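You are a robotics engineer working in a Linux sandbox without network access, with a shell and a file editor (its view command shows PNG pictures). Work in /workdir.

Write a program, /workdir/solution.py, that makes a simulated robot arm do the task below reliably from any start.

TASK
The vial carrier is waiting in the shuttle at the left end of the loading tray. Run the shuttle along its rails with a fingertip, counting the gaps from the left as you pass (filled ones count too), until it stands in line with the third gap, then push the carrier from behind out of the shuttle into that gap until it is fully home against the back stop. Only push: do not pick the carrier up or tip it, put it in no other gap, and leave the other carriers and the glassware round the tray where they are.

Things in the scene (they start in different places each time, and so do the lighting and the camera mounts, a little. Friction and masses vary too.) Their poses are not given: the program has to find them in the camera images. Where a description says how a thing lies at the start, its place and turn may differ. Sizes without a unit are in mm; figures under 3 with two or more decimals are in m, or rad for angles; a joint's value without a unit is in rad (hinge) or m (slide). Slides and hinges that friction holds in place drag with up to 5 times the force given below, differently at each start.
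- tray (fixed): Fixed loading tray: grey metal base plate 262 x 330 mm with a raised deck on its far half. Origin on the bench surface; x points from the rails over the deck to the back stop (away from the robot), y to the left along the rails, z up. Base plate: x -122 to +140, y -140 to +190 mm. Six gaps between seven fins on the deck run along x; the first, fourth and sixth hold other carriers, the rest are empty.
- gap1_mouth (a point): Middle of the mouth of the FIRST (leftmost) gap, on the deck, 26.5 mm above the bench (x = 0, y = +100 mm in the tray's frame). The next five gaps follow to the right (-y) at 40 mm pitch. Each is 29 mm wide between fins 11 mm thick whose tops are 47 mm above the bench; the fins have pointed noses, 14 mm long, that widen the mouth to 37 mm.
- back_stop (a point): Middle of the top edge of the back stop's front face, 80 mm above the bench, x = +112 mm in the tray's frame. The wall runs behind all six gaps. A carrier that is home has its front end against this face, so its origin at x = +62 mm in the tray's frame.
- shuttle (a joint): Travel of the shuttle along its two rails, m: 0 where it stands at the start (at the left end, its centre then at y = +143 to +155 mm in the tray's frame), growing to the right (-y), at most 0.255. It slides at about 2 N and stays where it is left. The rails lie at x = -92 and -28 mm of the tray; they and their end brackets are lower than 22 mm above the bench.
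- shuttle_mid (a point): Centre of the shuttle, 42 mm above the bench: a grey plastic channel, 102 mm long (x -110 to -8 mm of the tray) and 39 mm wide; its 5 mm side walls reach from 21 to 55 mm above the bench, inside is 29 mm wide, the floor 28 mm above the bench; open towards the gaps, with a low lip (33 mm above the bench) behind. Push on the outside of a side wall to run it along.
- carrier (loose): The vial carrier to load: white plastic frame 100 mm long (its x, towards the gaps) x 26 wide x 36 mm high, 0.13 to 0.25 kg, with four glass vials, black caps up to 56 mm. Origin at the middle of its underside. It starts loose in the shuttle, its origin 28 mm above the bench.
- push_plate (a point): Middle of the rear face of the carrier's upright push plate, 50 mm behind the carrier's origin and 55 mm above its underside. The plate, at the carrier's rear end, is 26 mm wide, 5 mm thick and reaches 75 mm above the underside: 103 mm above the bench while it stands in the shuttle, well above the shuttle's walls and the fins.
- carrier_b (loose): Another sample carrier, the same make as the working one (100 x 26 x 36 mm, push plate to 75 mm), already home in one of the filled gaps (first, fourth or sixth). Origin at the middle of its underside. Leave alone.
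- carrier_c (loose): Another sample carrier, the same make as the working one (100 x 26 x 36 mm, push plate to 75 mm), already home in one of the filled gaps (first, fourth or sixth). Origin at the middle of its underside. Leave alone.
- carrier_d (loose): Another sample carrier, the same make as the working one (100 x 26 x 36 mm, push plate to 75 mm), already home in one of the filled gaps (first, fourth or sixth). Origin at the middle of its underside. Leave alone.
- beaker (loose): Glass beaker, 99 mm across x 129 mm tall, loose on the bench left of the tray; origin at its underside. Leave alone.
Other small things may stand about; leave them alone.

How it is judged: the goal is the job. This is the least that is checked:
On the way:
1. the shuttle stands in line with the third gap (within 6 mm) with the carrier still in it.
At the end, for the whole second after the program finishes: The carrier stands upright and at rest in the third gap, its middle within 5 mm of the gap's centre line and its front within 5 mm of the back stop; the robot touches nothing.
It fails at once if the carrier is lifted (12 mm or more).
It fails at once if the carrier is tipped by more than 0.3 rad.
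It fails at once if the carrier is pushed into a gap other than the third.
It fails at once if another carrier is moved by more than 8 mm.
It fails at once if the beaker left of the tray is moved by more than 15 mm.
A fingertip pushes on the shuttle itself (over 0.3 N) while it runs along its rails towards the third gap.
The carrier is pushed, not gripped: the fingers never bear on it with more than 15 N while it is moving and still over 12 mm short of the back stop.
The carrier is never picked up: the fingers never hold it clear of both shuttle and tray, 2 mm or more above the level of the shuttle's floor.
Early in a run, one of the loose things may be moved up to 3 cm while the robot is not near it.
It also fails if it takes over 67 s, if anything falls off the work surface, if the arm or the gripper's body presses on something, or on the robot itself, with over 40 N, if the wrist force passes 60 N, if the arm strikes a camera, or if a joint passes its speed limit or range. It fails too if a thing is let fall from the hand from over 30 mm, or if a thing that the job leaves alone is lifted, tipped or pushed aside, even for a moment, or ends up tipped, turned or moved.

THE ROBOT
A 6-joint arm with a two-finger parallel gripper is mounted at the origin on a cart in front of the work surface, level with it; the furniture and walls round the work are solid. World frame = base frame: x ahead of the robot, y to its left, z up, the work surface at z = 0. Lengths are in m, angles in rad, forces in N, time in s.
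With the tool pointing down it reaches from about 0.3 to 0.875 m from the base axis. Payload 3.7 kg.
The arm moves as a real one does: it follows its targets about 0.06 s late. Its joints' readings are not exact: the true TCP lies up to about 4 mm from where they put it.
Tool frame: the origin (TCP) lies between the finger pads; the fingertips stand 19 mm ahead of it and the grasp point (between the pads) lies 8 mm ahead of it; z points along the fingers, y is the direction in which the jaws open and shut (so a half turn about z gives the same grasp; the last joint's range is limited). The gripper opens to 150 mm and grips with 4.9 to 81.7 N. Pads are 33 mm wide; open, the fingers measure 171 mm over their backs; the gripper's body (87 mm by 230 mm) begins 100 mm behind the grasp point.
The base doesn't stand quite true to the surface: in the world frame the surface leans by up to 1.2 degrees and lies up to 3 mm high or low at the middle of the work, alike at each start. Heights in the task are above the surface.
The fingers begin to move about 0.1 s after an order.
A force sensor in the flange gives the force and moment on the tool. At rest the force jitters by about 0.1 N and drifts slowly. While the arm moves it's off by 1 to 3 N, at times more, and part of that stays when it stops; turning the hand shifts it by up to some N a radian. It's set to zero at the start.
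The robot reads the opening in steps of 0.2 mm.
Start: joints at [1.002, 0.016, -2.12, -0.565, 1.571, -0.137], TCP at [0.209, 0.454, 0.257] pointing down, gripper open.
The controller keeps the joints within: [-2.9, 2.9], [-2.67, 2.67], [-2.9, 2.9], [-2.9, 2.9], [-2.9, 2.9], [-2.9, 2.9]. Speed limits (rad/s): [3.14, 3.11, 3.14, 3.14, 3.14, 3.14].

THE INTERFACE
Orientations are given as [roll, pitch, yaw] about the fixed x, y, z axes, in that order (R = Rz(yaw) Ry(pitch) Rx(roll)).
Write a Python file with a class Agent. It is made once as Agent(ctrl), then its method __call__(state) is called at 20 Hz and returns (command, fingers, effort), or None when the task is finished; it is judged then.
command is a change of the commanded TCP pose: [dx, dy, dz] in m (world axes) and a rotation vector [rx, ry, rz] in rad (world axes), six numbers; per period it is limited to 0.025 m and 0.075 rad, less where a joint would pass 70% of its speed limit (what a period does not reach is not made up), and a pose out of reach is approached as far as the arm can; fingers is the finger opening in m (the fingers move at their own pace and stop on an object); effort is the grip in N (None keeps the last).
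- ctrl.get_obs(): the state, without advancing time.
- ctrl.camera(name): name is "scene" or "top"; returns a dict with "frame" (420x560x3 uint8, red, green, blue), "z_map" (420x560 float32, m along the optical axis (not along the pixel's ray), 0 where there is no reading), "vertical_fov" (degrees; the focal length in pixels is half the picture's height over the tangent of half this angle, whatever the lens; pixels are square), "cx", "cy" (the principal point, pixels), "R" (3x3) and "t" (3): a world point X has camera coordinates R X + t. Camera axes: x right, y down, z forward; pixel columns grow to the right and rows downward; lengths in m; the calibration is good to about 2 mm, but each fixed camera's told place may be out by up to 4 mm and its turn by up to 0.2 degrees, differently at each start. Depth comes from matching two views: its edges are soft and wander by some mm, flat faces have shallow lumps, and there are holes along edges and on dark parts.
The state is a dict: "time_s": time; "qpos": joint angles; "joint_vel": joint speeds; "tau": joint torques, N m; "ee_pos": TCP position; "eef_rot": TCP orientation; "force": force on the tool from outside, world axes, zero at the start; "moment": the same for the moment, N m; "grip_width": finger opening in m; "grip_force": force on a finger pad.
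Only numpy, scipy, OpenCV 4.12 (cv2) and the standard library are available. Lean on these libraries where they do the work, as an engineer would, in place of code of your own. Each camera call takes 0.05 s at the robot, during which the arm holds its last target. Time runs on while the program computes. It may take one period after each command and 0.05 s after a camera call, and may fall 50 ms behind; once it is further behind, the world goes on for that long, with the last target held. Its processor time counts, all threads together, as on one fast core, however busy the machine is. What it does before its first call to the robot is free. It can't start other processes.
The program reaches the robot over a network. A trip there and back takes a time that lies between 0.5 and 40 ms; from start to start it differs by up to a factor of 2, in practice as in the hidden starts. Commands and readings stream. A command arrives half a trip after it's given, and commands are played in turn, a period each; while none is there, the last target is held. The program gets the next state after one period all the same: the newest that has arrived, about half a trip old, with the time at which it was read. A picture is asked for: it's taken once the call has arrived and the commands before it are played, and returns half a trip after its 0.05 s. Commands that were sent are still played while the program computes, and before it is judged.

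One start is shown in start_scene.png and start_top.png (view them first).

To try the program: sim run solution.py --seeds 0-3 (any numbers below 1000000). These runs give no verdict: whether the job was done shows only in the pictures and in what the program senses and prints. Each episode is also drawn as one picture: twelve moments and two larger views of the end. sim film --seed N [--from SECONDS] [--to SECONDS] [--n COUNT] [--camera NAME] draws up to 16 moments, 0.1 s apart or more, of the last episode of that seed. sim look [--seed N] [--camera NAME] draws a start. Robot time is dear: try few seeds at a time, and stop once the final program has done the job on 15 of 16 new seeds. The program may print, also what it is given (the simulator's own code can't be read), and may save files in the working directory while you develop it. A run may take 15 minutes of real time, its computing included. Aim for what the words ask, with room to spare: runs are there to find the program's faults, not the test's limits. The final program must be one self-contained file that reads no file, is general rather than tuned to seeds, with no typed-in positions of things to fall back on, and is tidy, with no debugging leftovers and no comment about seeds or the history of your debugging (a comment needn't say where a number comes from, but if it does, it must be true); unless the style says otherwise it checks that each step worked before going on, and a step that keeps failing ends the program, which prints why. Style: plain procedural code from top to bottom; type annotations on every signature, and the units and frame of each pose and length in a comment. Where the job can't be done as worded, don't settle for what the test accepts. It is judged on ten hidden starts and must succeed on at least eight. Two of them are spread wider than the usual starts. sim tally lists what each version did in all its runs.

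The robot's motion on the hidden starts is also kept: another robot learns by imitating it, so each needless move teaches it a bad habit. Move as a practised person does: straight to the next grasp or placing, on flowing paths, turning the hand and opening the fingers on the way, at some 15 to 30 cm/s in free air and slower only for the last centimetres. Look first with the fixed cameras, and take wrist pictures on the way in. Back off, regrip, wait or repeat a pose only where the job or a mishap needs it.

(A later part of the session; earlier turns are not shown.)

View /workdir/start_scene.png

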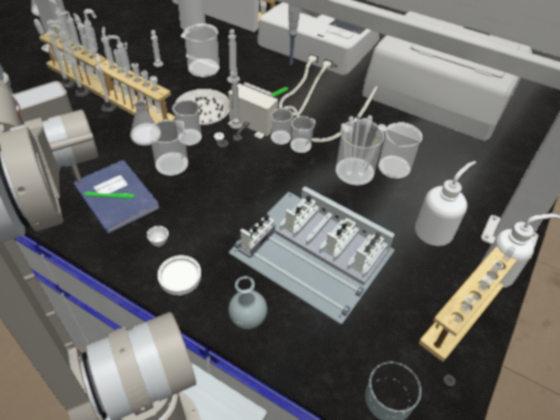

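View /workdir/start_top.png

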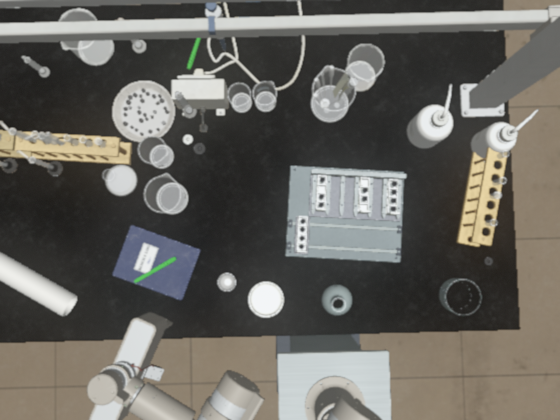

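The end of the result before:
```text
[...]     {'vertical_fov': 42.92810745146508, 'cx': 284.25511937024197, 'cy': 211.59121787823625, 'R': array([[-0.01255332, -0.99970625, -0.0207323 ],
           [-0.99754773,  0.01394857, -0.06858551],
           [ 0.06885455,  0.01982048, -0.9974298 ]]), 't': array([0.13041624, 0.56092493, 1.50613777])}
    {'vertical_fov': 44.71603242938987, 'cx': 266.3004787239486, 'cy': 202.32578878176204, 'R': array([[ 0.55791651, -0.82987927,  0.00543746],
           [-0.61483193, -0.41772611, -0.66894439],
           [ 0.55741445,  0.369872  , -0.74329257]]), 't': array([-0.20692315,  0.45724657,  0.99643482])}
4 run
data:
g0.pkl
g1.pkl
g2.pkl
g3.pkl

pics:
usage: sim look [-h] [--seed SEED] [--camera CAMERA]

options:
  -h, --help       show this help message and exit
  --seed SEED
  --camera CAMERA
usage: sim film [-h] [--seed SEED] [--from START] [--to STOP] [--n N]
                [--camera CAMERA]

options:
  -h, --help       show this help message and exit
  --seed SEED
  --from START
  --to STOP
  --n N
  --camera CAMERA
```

```bash
cd /workdir; cat > view.py <<'E'
import numpy as np, pickle, cv2, sys
def cloud(c):
    z=c['z_map'];h,w=z.shape;f=h/2/np.tan(np.radians(c['vertical_fov'])/2)
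    u,v=np.meshgrid(np.arange(w),np.arange(h))
    P=np.stack([(u-c['cx'])/f*z,(v-c['cy'])/f*z,z],-1)
    return (P-c['t'])@c['R']
rows=[]
for n in range(4):
    d=pickle.load(open(f'data/g{n}.pkl','rb'))
    r=[]
    for cam,(x0,y0,s) in (('top',(255,125,180)),('scene',(215,155,200))):
        c=d[cam][0];X=cloud(c)
        im=c['frame'][y0:y0+s,x0:x0+s,::-1]
        hh=cv2.applyColorMap(np.clip((X[...,2]+.02)/.13*255,0,255).astype(np.uint8),cv2.COLORMAP_TURBO);hh[c['z_map']==0]=0
        r+= [cv2.resize(im,(480,480),interpolation=cv2.INTER_CUBIC),cv2.resize(hh[y0:y0+s,x0:x0+s],(480,480),interpolation=cv2.INTER_NEAREST)]
    rows.append(np.hstack(r))
cv2.imwrite('v.png',np.vstack(rows))
E
python3 view.py
```

View /workdir/v.png

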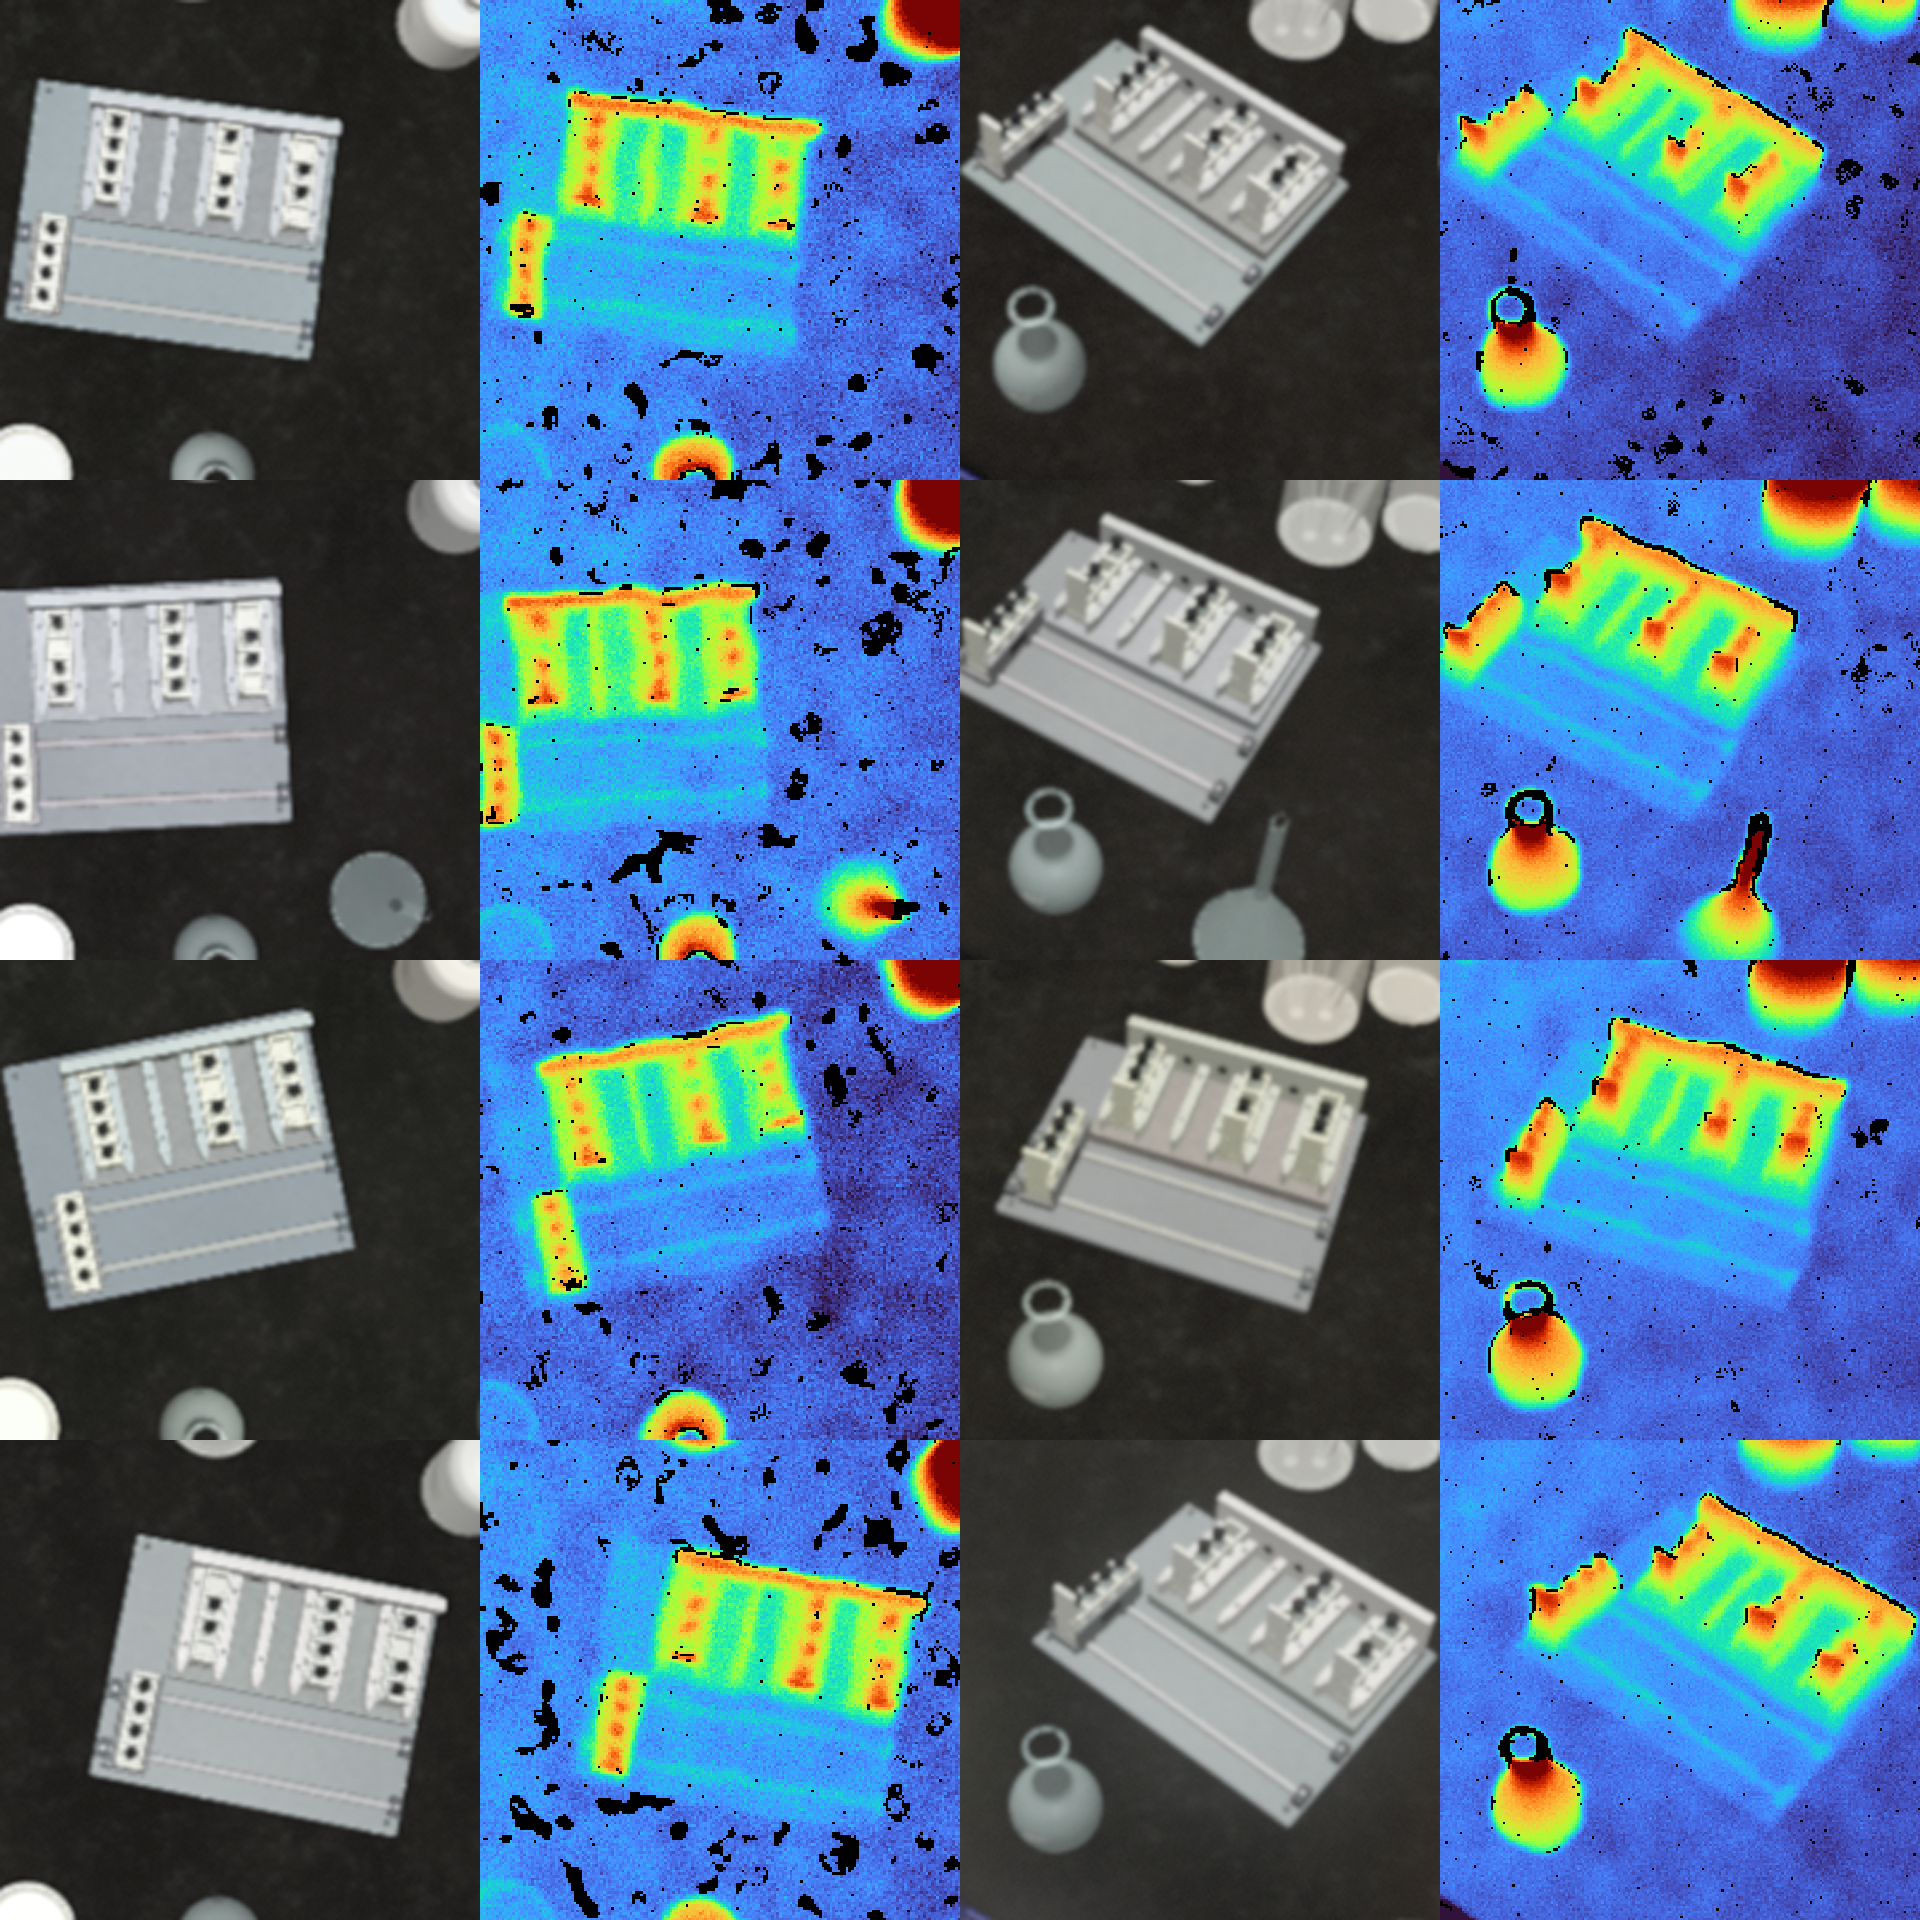

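```bash
cd /workdir; cat > dev.py <<'E'
import numpy as np, pickle, cv2, sys
from scipy import optimize, ndimage
def cloud(c):
    z=c['z_map'];h,w=z.shape;f=h/2/np.tan(np.radians(c['vertical_fov'])/2)
    u,v=np.meshgrid(np.arange(w),np.arange(h))
    P=np.stack([(u-c['cx'])/f*z,(v-c['cy'])/f*z,z],-1)
    return (P-c['t'])@c['R']
def proj(c,X):
    f=210/np.tan(np.radians(c['vertical_fov'])/2)
    P=X@c['R'].T+c['t']
    return P[...,:2]/P[...,2:]*f+[c['cx'],c['cy']]
def plane(X):
    m=(np.abs(X[:,2])<.03)&(X[:,0]>.3)&(X[:,0]<.85)&(np.abs(X[:,1])<.35)
    P=X[m];A=np.c_[P[:,:2],np.ones(len(P))];k=np.ones(len(P),bool)
    for t in (.01,.006,.004,.003,.003,.003):
        p=np.linalg.lstsq(A[k],P[k,2],rcond=None)[0];k=np.abs(A@p-P[:,2])<t
    return p
E
cat > v2.py <<'E'
from dev import *
rows=[]
for n in range(4):
    d=pickle.load(open(f'data/g{n}.pkl','rb'))
    r=[]
    for cam in('top','scene'):
        c=d[cam][0];X=cloud(c);ok=c['z_map']>0
        p=plane(X[ok]);print(n,cam,p,p@[.55,0,1],-c['R'].T@c['t'], 'frame diff',np.std(d[cam][1]['frame']*1.-c['frame']),np.median(np.abs(d[cam][1]['z_map']-c['z_map'])))
        H=X[...,2]-X[...,:2]@p[:2]-p[2]
        hh=cv2.applyColorMap(np.clip((H+.015)/.03*255,0,255).astype(np.uint8),cv2.COLORMAP_TURBO);hh[~ok]=0
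        h2=cv2.applyColorMap(np.clip((H)/.3*255,0,255).astype(np.uint8),cv2.COLORMAP_TURBO);h2[~ok]=0
        r+=[hh] if cam=='scene' else [c['frame'][...,::-1],h2,hh]
    rows.append(np.hstack(r))
cv2.imwrite('v.png',np.vstack(rows))
E
python3 v2.py
```

View /workdir/v.png

```text
0 top [ 0.00276726  0.0185326  -0.00019468] 0.0013273080895960434 [0.44199023 0.09317401 1.54808211] frame diff 0.9114677459093216 0.0044974685
0 scene [ 0.00352879  0.02172498 -0.00807255] -0.006131716504499753 [-0.1677457  -0.36042432  1.04331625] frame diff 1.4076602431396843 0.0034270287
1 top [-0.00221613  0.0161049   0.00315218] 0.0019333099962015477 [0.45748211 0.09270146 1.54344184] frame diff 0.9071201166447957 0.0044732094
1 scene [ 0.00242936  0.01486991 -0.00390548] -0.002569336764538039 [-0.15885153 -0.34927074  1.04764025] frame diff 1.337939825615557 0.0032312274
2 top [-0.00089561  0.01876345 -0.00340631] -0.0038988969779974202 [0.45752217 0.10018803 1.52159117] frame diff 0.8809347246706795 0.0042922497
2 scene [ 0.00214405  0.01984276 -0.00243136] -0.0012521325450990809 [-0.14840471 -0.34061477  1.03769427] frame diff 1.3600493563961737 0.003191173
3 top [1.88633896e-05 1.61464376e-02 1.79377909e-03] 0.0018041539535340245 [0.4552667  0.11158341 1.52467436] frame diff 0.931420383353592 0.0044198036
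3 scene [-8.63961081e-05  2.01414124e-02 -1.91554462e-03] -0.0019630624840045146 [-0.16370154 -0.35833571  1.03278241] frame diff 1.1995904541897686 0.0031231046
```

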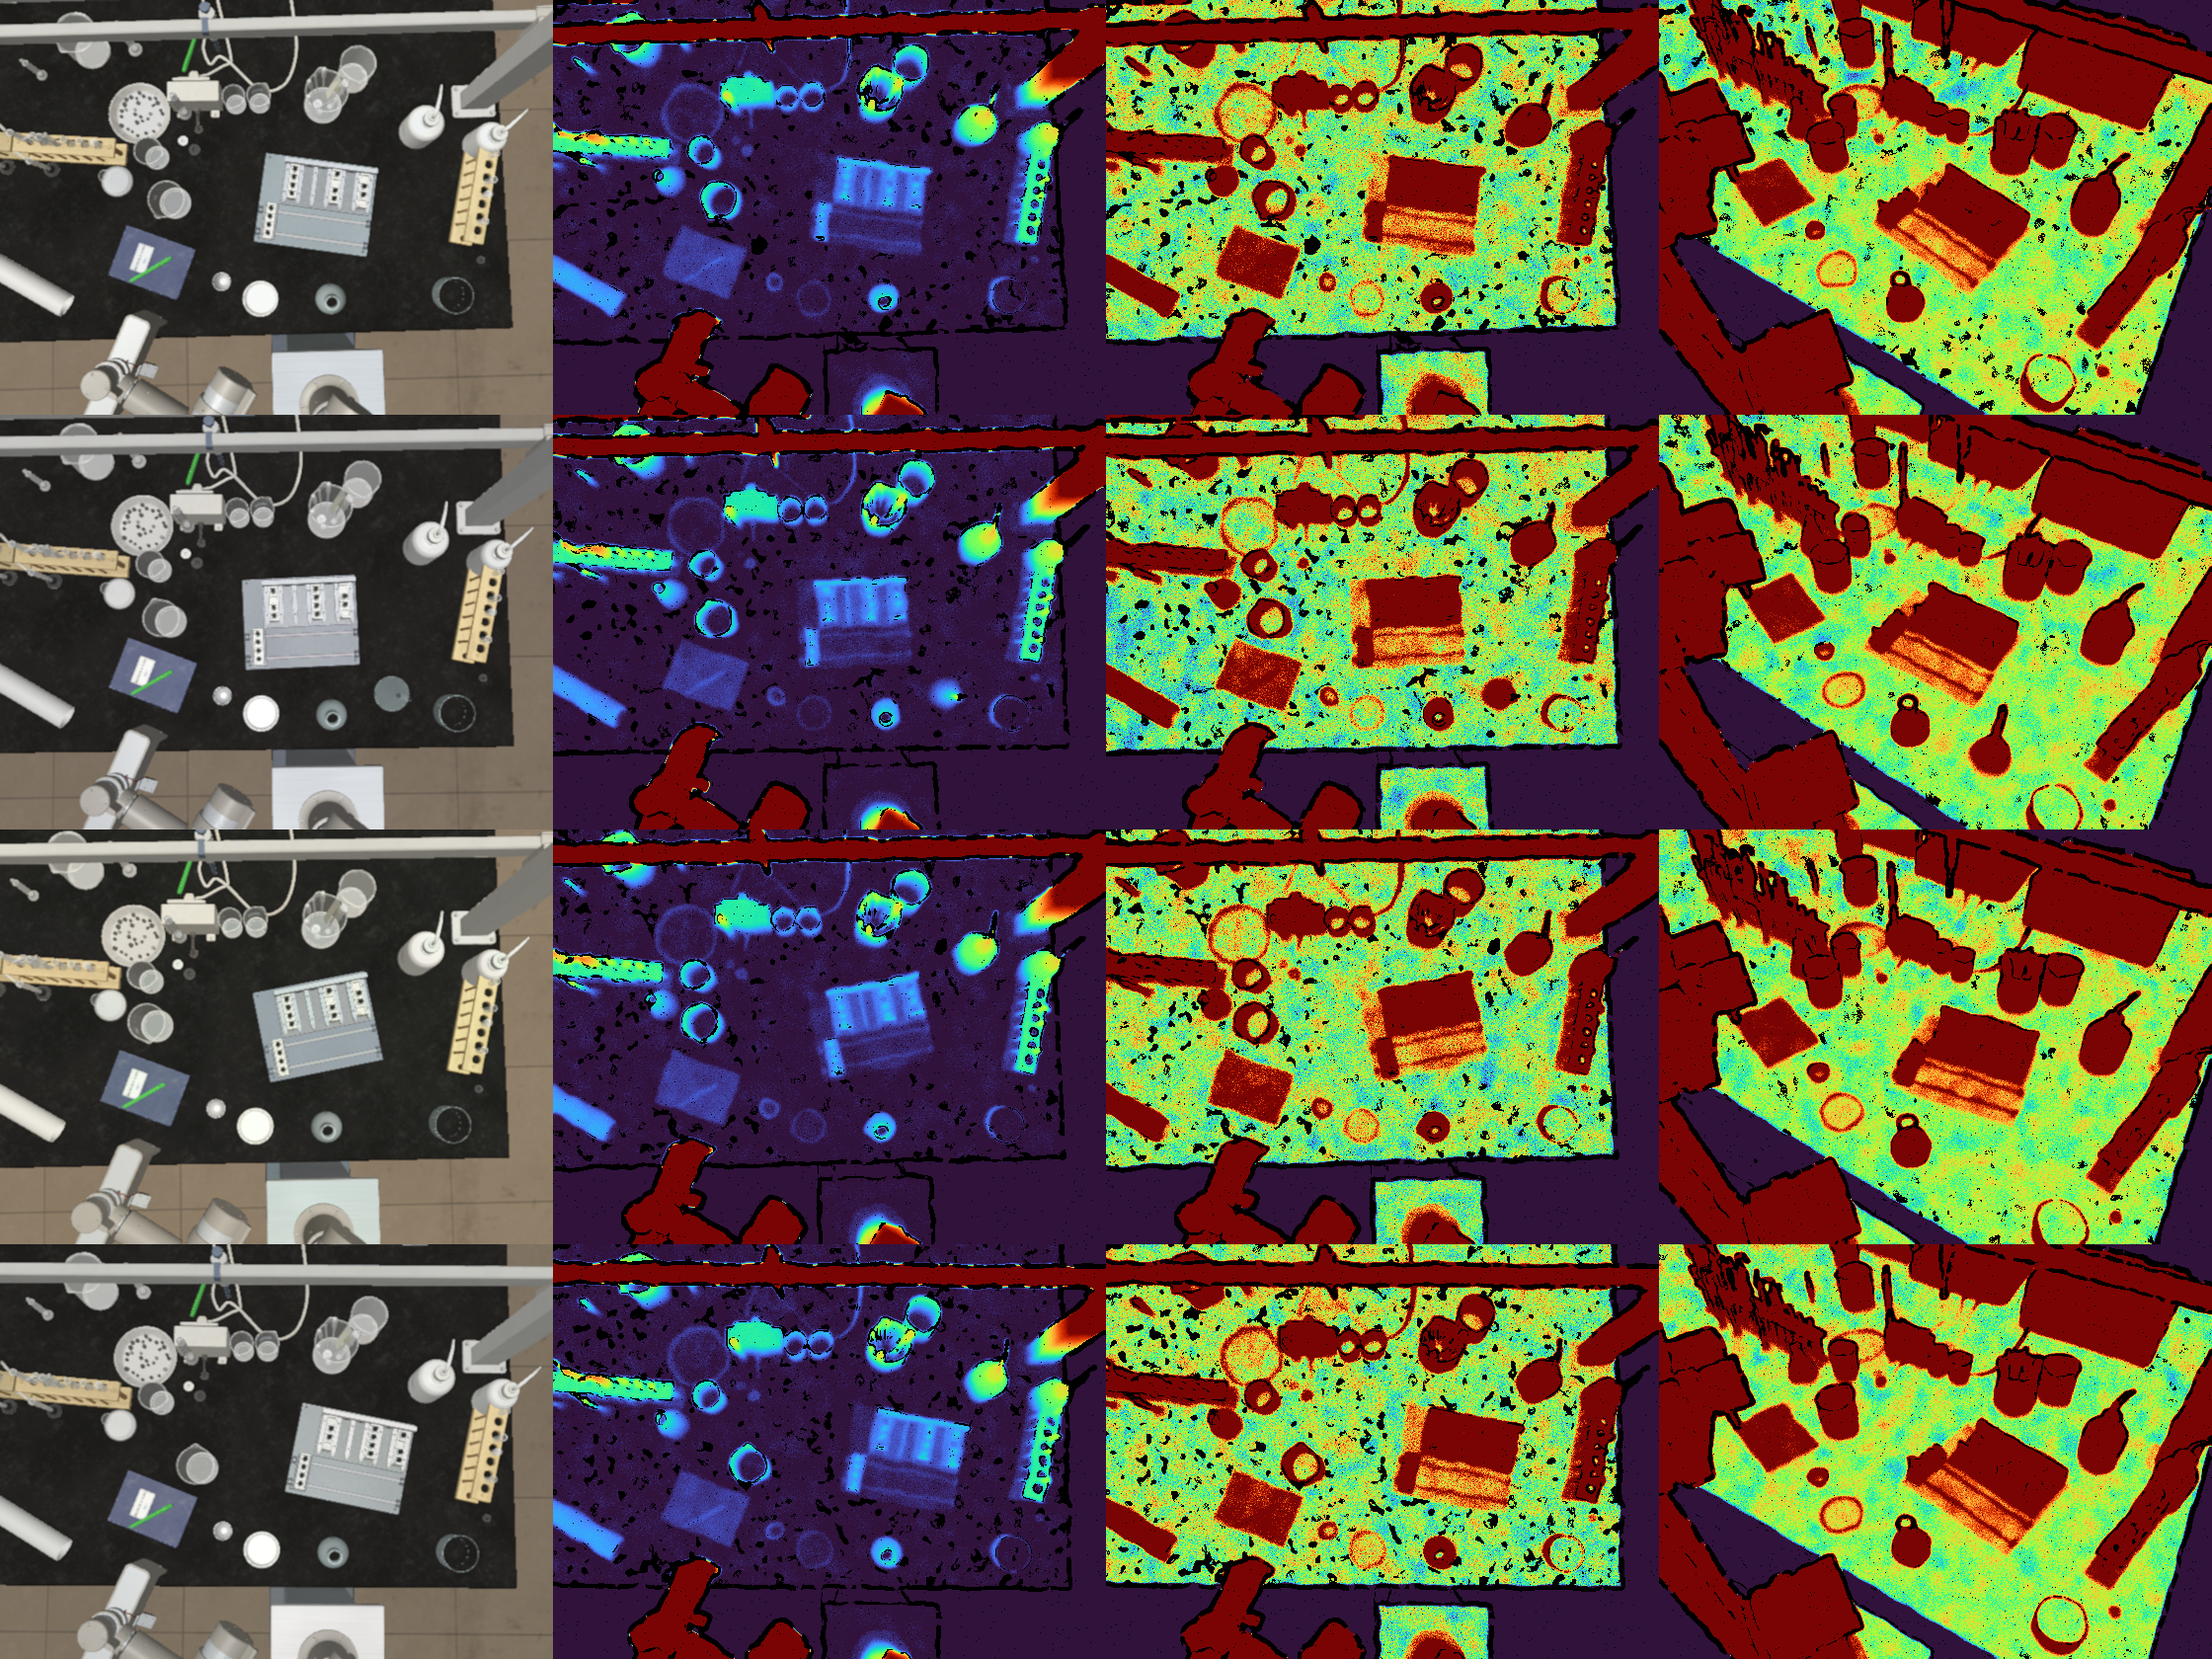

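```bash
cd /workdir; cat >> dev.py <<'E'
import time
def tray_T(p,x,y,yaw):
    n=np.array([-p[0],-p[1],1.]);n/=np.linalg.norm(n)
    ex=np.array([np.cos(yaw),np.sin(yaw),0]);ex-=n*(ex@n);ex/=np.linalg.norm(ex)
    T=np.eye(4);T[:3,:3]=np.c_[ex,np.cross(n,ex),n];T[:3,3]=[x,y,p@[x,y,1]];return T
def app(T,P): return P@T[:3,:3].T+T[:3,3]
def model_h(x,y):
    h=np.zeros_like(x)
    B=[(-.122,.14,-.14,.19,.008),(0,.112,-.126,.126,.037),(.112,.122,-.126,.126,.08),(-.11,-.008,.13,.168,.065)]
    B+=[(.012,.112,c-.013,c+.013,.072) for c in(.1,-.02,-.1)]
    for a,b,c,d,z in B: h[(x>a)&(x<b)&(y>c)&(y<d)]=z
    return h
def coarse(c,p):
    X=cloud(c)[c['z_map']>0];H=X[:,2]-X[:,:2]@p[:2]-p[2]
    g=.005;o=np.array([.1,-.6]);N=(190,240)
    ij=np.floor((X[:,:2]-o)/g).astype(int);k=(ij>=0).all(1)&(ij<N).all(1)&(H>-.02)&(H<.3)
    idx=ij[k,0]*N[1]+ij[k,1]
    M=(np.bincount(idx,np.minimum(H[k],.1),N[0]*N[1])/np.maximum(1,np.bincount(idx,None,N[0]*N[1]))).reshape(N).astype('f4')
    a=np.arange(-44,45)*g;u,v=np.meshgrid(a,a,indexing='ij');best=(-1,)
    for yaw in np.arange(-.8,.81,.04):
        t=model_h(np.cos(yaw)*u+np.sin(yaw)*v,-np.sin(yaw)*u+np.cos(yaw)*v).astype('f4')
        _,s,_,(j,i)=cv2.minMaxLoc(cv2.matchTemplate(M,t,cv2.TM_CCOEFF_NORMED))
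        if s>best[0]:best=(s,*(o+(np.array([i,j])+44.5)*g),yaw)
    return best
def samp(img,uv): return ndimage.map_coordinates(img,[uv[...,1],uv[...,0]],order=1,mode='nearest')
def ortho(c,T,z,res=.0005):
    x=np.arange(.16,-.14,-res);y=np.arange(.21,-.16,-res);u,v=np.meshgrid(x,y,indexing='ij')
    uv=proj(c,app(T,np.stack([u,v,u*0+z],-1))).astype('f4')
    return cv2.remap(c['frame'],uv[...,0],uv[...,1],cv2.INTER_CUBIC)[...,::-1].copy()
def edges(c,p,q,th=.008):
    g=c['frame'].mean(-1);eye=-c['R'].T@c['t']
    S=[((-.122,-.13),(-.122,.12),(-1,0)),((-.11,-.14),(-.01,-.14),(0,-1)),((0.0,.19),(.13,.19),(0,1)),((.14,.15),(.14,.18),(1,0))]
    for w in(.016,.008,.008):
        T=tray_T(p,*q);e=app(np.linalg.inv(T),eye);P=[];Nn=[]
        for a,b,n in S:
            pts=np.linspace(a,b,int(np.linalg.norm(np.subtract(a,b))/.005));z=0 if (e[:2]-a)@n>0 else th
            P.append(np.c_[pts,np.full(len(pts),z)]);Nn.append(np.tile([*n,0],(len(pts),1)))
        P=np.vstack(P);Nn=np.vstack(Nn);s=np.arange(-w,w,.0005)
        pr=samp(g,proj(c,app(T,P[:,None]+s[:,None]*Nn[:,None])))
        d=-ndimage.gaussian_filter1d(pr,3,axis=1,order=1);off=s[d.argmax(1)]
        A=np.c_[Nn[:,:2],P[:,0]*Nn[:,1]-P[:,1]*Nn[:,0]]
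        r=optimize.least_squares(lambda v:A@v-off,np.zeros(3),loss='cauchy',f_scale=.001,gtol=1e-12)
        q=np.r_[q[:2]+T[:2,:2]@r.x[:2],q[2]+r.x[2]]
    return q,[round(1e3*np.median(r.fun[(Nn[:,:2]==n).all(1)]),1) for _,_,n in S]
E
cat > v3.py <<'E'
from dev import *
rows=[]
for n in range(4):
    d=pickle.load(open(f'data/g{n}.pkl','rb'))
    r=[]
    for cam in('top','scene'):
        c=d[cam][0];p=plane(cloud(c)[c['z_map']>0]);t=time.time();b=coarse(c,p);t1=time.time()
        q,res=edges(c,p,np.array(b[1:]));print(n,cam,np.round(b,4),q.round(4),res,t1-t)
        T=tray_T(p,*q)
        X=app(np.linalg.inv(T),cloud(c)[c['z_map']>0]);print('  plate h',np.median(X[(np.abs(X[:,0]+.06)<.015)&(np.abs(X[:,1])<.1),2]))
        if n in(0,3):
          for z in((.047,.084) if cam=='top' else (.084,)):
            im=ortho(c,T,z)
            for y in np.arange(-.1,.141,.04): cv2.line(im,(int((.21-y)/.0005),0),(int((.21-y)/.0005),600),(0,0,255),1)
            for x in (-.11,-.008,0.012,.112): cv2.line(im,(0,int((.16-x)/.0005)),(740,int((.16-x)/.0005)),(0,255,0),1)
            r.append(im)
    if r:rows.append(np.hstack(r))
cv2.imwrite('v.png',np.vstack(rows))
E
python3 v3.py
```

View /workdir/v.png

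```text
0 top [ 0.9075  0.5675 -0.0025 -0.16  ] [ 0.565  -0.0021 -0.1622] [np.float64(0.0), np.float64(-1.0), np.float64(-0.5), np.float64(-1.5)] 0.05386495590209961
  plate h 0.007003173299249029
0 scene [ 0.7929  0.5675 -0.0025 -0.16  ] [ 0.5642  0.0026 -0.1587] [np.float64(0.0), np.float64(-0.5), np.float64(-0.5), np.float64(-0.8)] 0.044045209884643555
  plate h 0.006588456026696587
1 top [0.8825 0.5625 0.0425 0.04  ] [0.5602 0.0416 0.0351] [np.float64(0.0), np.float64(-0.5), np.float64(-0.2), np.float64(-1.5)] 0.04320883750915527
  plate h 0.0059360093039012175
1 scene [0.7936 0.5625 0.0425 0.04  ] [0.5638 0.0455 0.0383] [np.float64(0.0), np.float64(-0.5), np.float64(-0.5), np.float64(-0.3)] 0.04250788688659668
  plate h 0.00787548281218845
2 top [ 0.8912  0.5825 -0.0175  0.2   ] [ 0.5809 -0.0167  0.183 ] [np.float64(-0.0), np.float64(-0.7), np.float64(-0.5), np.float64(-2.0)] 0.042305946350097656
  plate h 0.007061568982489625
2 scene [ 0.8212  0.5875 -0.0225  0.2   ] [ 0.5872 -0.021   0.1858] [np.float64(0.0), np.float64(-0.5), np.float64(-0.5), np.float64(0.5)] 0.04608035087585449
  plate h 0.008043064297646315
3 top [ 0.7559  0.5625 -0.0875 -0.2   ] [ 0.5569 -0.0859 -0.1937] [np.float64(-0.0), np.float64(-0.5), np.float64(-0.5), np.float64(-1.5)] 0.04415392875671387
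  plate h 0.006151238041193787
3 scene [ 0.6861  0.5525 -0.0875 -0.2   ] [ 0.5544 -0.0873 -0.193 ] [np.float64(-0.0), np.float64(-0.0), np.float64(0.0), np.float64(0.3)] 0.045493125915527344
  plate h 0.008679159760183582
```

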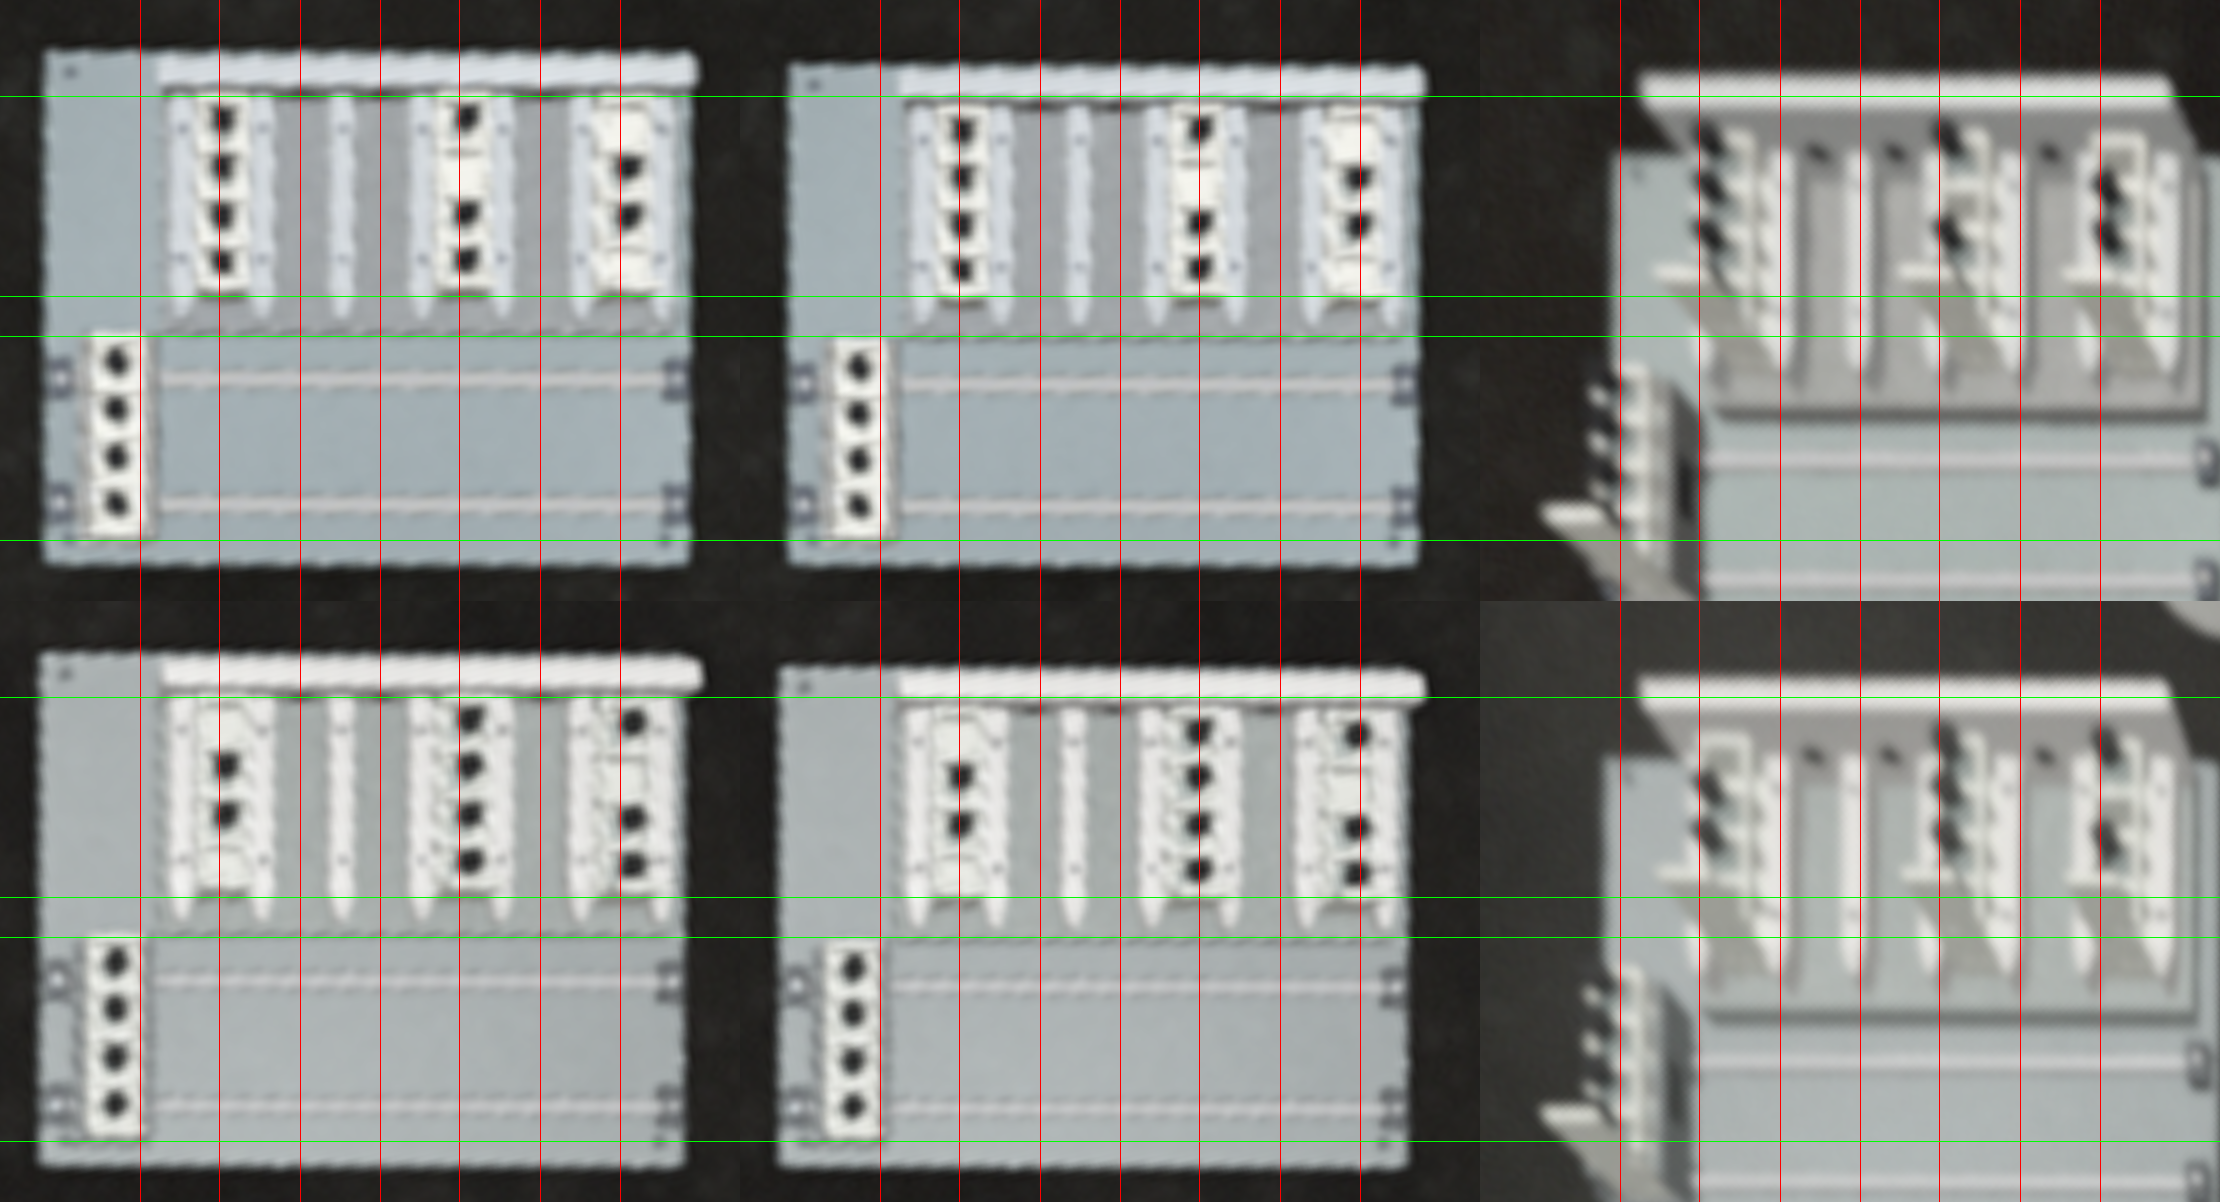

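```bash
cd /workdir; cat dev.py > exp1.py; cat >> exp1.py <<'E'
from scipy.spatial.transform import Rotation as Rot
class Agent:
    def __init__(s,ctrl): s.c=ctrl;s.g=s.run();s.log=[];s.pics={};s.tag=''
    def __call__(s,st):
        s.st=st
        try: r=next(s.g)
        except StopIteration:
            pickle.dump((s.log,s.pics,s.Ts,s.T),open(f'/workdir/data/e_{int(s.T[0,3]*1e4)}.pkl','wb'));return None
        s.log.append((s.tag,st,s.p.copy()));return r
    def pic(s,n): s.pics[n]=({k:s.c.camera(k) for k in('top','scene')},s.c.get_obs(),s.p.copy())
    def go(s,tag,P,T,R=None,stop=None,lin=False):
        s.tag=tag;a=s.p.copy();b=app(s.T,np.array(P)+[0,0,.019]);n=int(T*20);rv=(R*s.R.inv()).as_rotvec() if R is not None else np.zeros(3);u0=0
        for i in range(1,n+1):
            u=i/n
            if not lin:u=u*u*(3-2*u)
            p=a+(b-a)*u;d=p-s.p;s.p=p
            yield np.r_[d,rv*(u-u0)],0.,20.
            u0=u
            if stop and stop():break
        if R is not None:s.R=R
    def wait(s,n):
        s.tag='wait'
        for i in range(n): yield np.zeros(6),0.,20.
    def run(s):
        s.p=s.st['ee_pos'].copy();s.R=Rot.from_euler('xyz',s.st['eef_rot']);s.pic('start');s.Ts={};qs=[];ps=[]
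        for k,c in s.pics['start'][0].items():
            p=plane(cloud(c)[c['z_map']>0]);q,_=edges(c,p,np.array(coarse(c,p)[1:]));s.Ts[k]=tray_T(p,*q);qs+=[q];ps+=[p]
        s.T=tray_T(np.mean(ps,0),*np.mean(qs,0))
        R=Rot.from_matrix(s.T[:3,:3]@np.diag([1,-1,-1]))
        yield from s.go('app',(-.059,.205,.13),2.5,R)
        yield from s.wait(4);s.pic('above')
        yield from s.go('down',(-.059,.205,.036),1.2)
        yield from s.wait(4);s.pic('down')
        yield from s.go('touch',(-.059,.165,.036),1.6,lin=True)
        yield from s.wait(4);s.pic('touch')
        yield from s.go('push',(-.059,.07,.036),1.3)
        yield from s.wait(4);s.pic('mid')
        yield from s.go('push2',(-.059,.05,.036),.8)
        yield from s.wait(4);s.pic('end')
        yield from s.go('off',(-.059,.062,.036),.4)
        yield from s.go('back',(-.145,.062,.063),1.)
        s.pic('back')
        yield from s.go('behind',(-.145,.02,.063),.8)
        yield from s.wait(4);s.pic('behind')
        yield from s.go('in',(-.03,.02,.063),2.2,stop=lambda:np.linalg.norm(s.st['force'])>10)
        f0=s.st['force']
        yield from s.go('home',(.005,.02,.063),2.4,lin=True,stop=lambda:np.linalg.norm(s.st['force']-f0)>4)
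        yield from s.wait(4);s.pic('home')
        yield from s.go('out',(-.04,.02,.07),.7)
        yield from s.go('up',(-.08,.02,.15),.9)
        yield from s.wait(4);s.pic('up')
E
sim run exp1.py --seeds 0 --film; ls pics data
```

```text
seed 0: stopped at 14.23 s: the force at the wrist passed 60 N (14.23 s, 0.19 s of it while the program computed)
  peaks (forces smoothed over 0.04 s; joint_speed as a share of its limit): {'wrist_N': 74.69, 'joint_speed': 0.19}
seed 0 drawn, picture: /workdir/pics/film_5_0.png
1 run
data:
g0.pkl
g1.pkl
g2.pkl
g3.pkl

pics:
film_5_0.png
```

View /workdir/pics/film_5_0.png

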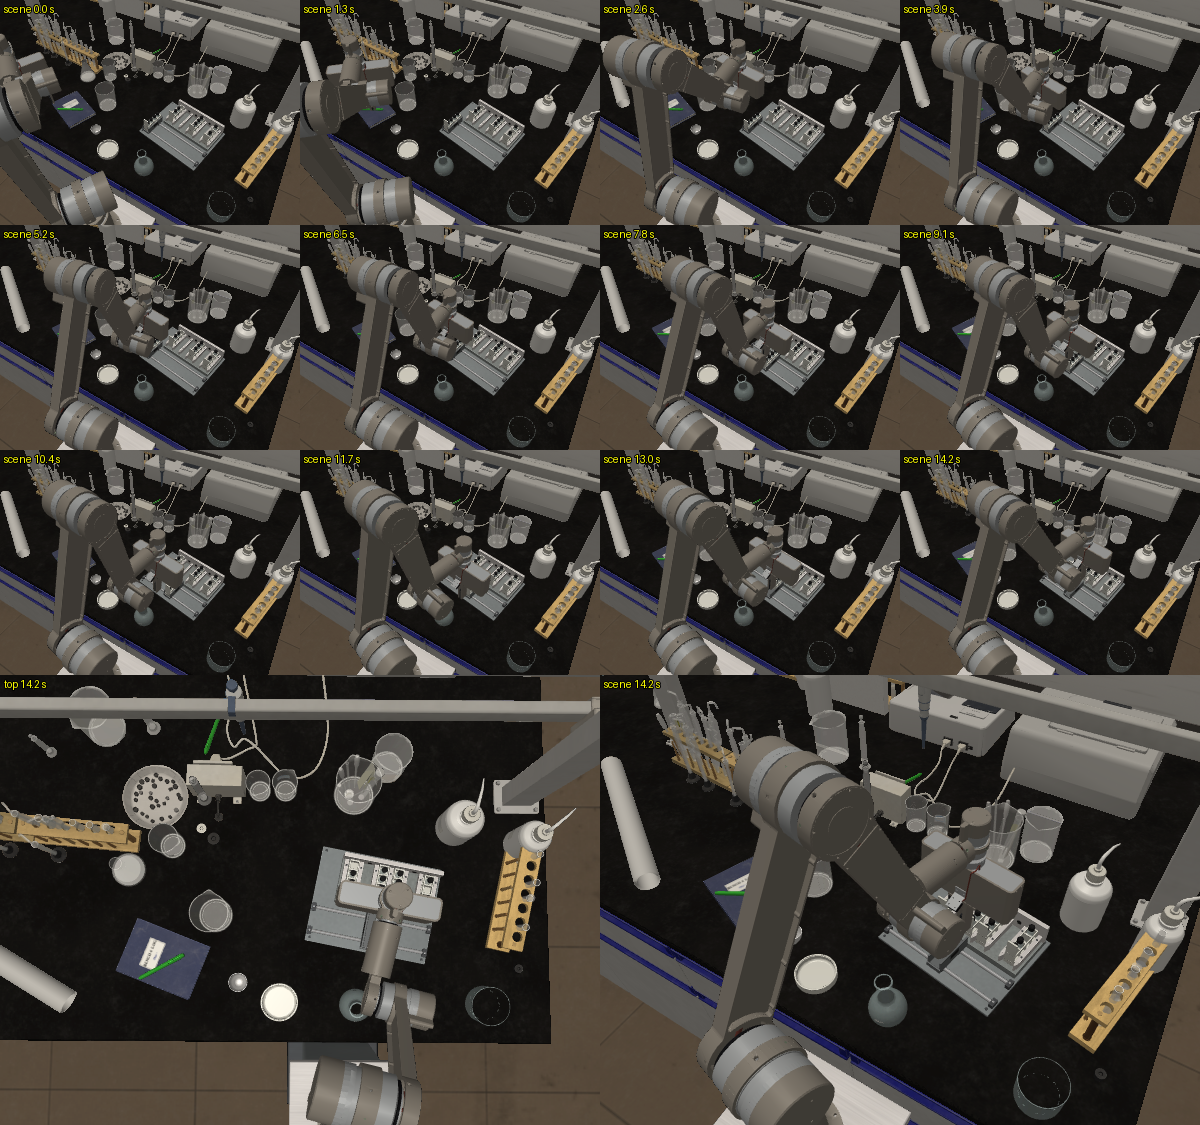

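```bash
cd /workdir; sim film --seed 0 --from 12 --to 14.3 --n 6 --camera scene; sim film --seed 0 --from 12 --to 14.3 --n 6 --camera top;  sim film --seed 0 --n 2 --camera side; sim look --seed 0 --camera wrist
```

```text
picture: /workdir/pics/part_0_0.png
picture: /workdir/pics/part_1_0.png
refused: cameras: scene, top
refused: cameras: scene, top
```

View /workdir/pics/part_0_0.png

View /workdir/pics/part_1_0.png

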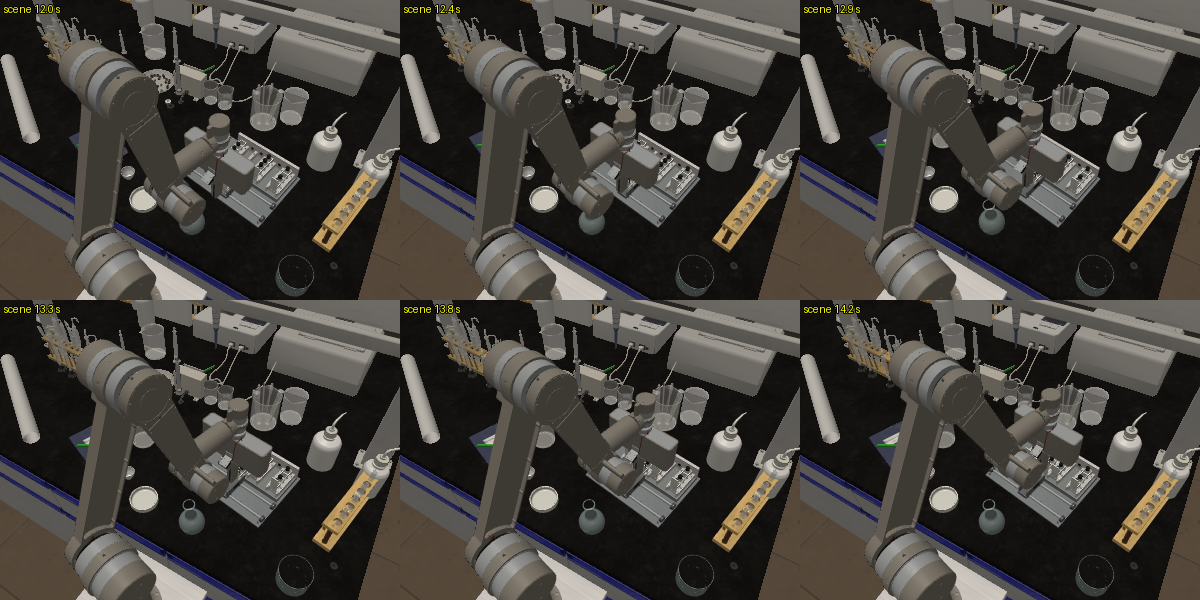

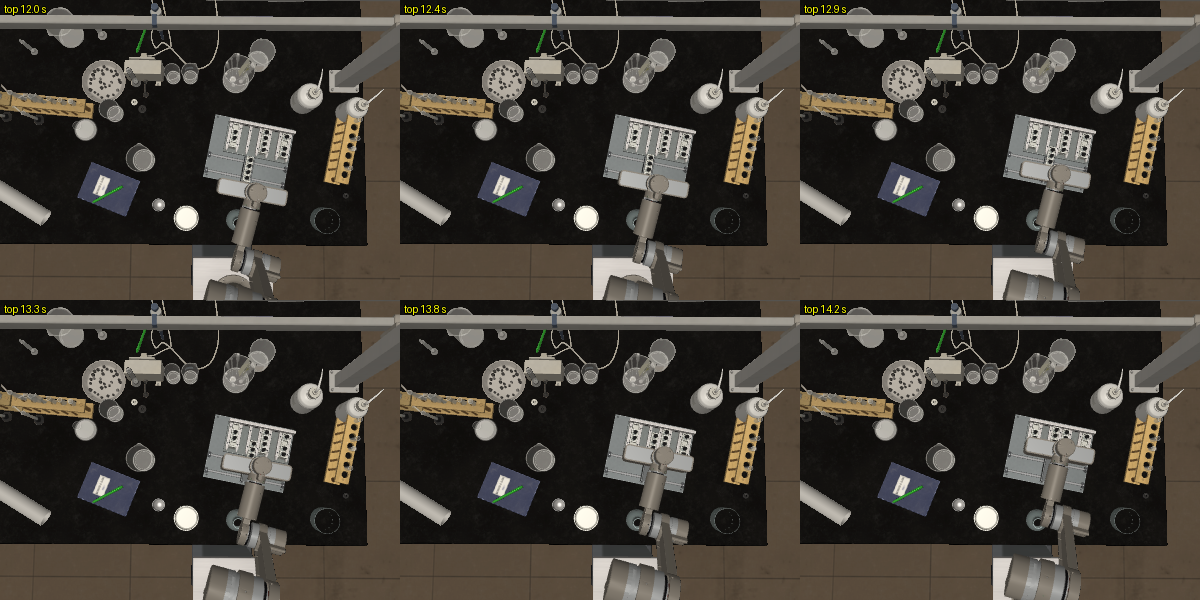

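```bash
cd /workdir; python3 - <<'E'
s=open('exp1.py').read()
a=s.index("        yield from s.go('in'")
s=s[:a]+'''        yield from s.go('in',(-.06,.02,.063),1.8,stop=lambda:np.linalg.norm(s.st['force'])>8)
        yield from s.wait(4);s.pic('in')
        f0=s.st['force']
        pickle.dump((s.log,s.pics,s.Ts,s.T),open(f'/workdir/data/e_{int(s.T[0,3]*1e4)}.pkl','wb'))
        yield from s.go('home',(.005,.02,.063),6.5,lin=True,stop=lambda:np.linalg.norm(s.st['force']-f0)>4)
        yield from s.wait(4);s.pic('home')
        yield from s.go('out',(-.07,.02,.07),.7)
        yield from s.go('up',(-.10,.02,.25),1.2)
        yield from s.wait(4);s.pic('up')
        yield from s.go('tilt',(0.05,.02,.42),2.5,Rot.from_rotvec([0,-1.4,0])*R)
        yield from s.wait(4);s.pic('tilt')
        yield from s.go('tilt',(0.05,.02,.42),2,Rot.from_rotvec([0,-1.4,0])*R*Rot.from_rotvec([0,0,1.57]))
        yield from s.wait(4);s.pic('tilt2')
'''
open('exp2.py','w').write(s)
E
sim run exp2.py --seeds 0; ls data
```

```text
seed 0: ran (27.42 s, 0.32 s of it while the program computed)
  peaks (forces smoothed over 0.04 s; joint_speed as a share of its limit): {'wrist_N': 43.66, 'joint_speed': 0.54}
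seed 0 drawn, picture: /workdir/pics/film_6_0.png
1 run
e_5555.pkl
g0.pkl
g1.pkl
g2.pkl
g3.pkl
```

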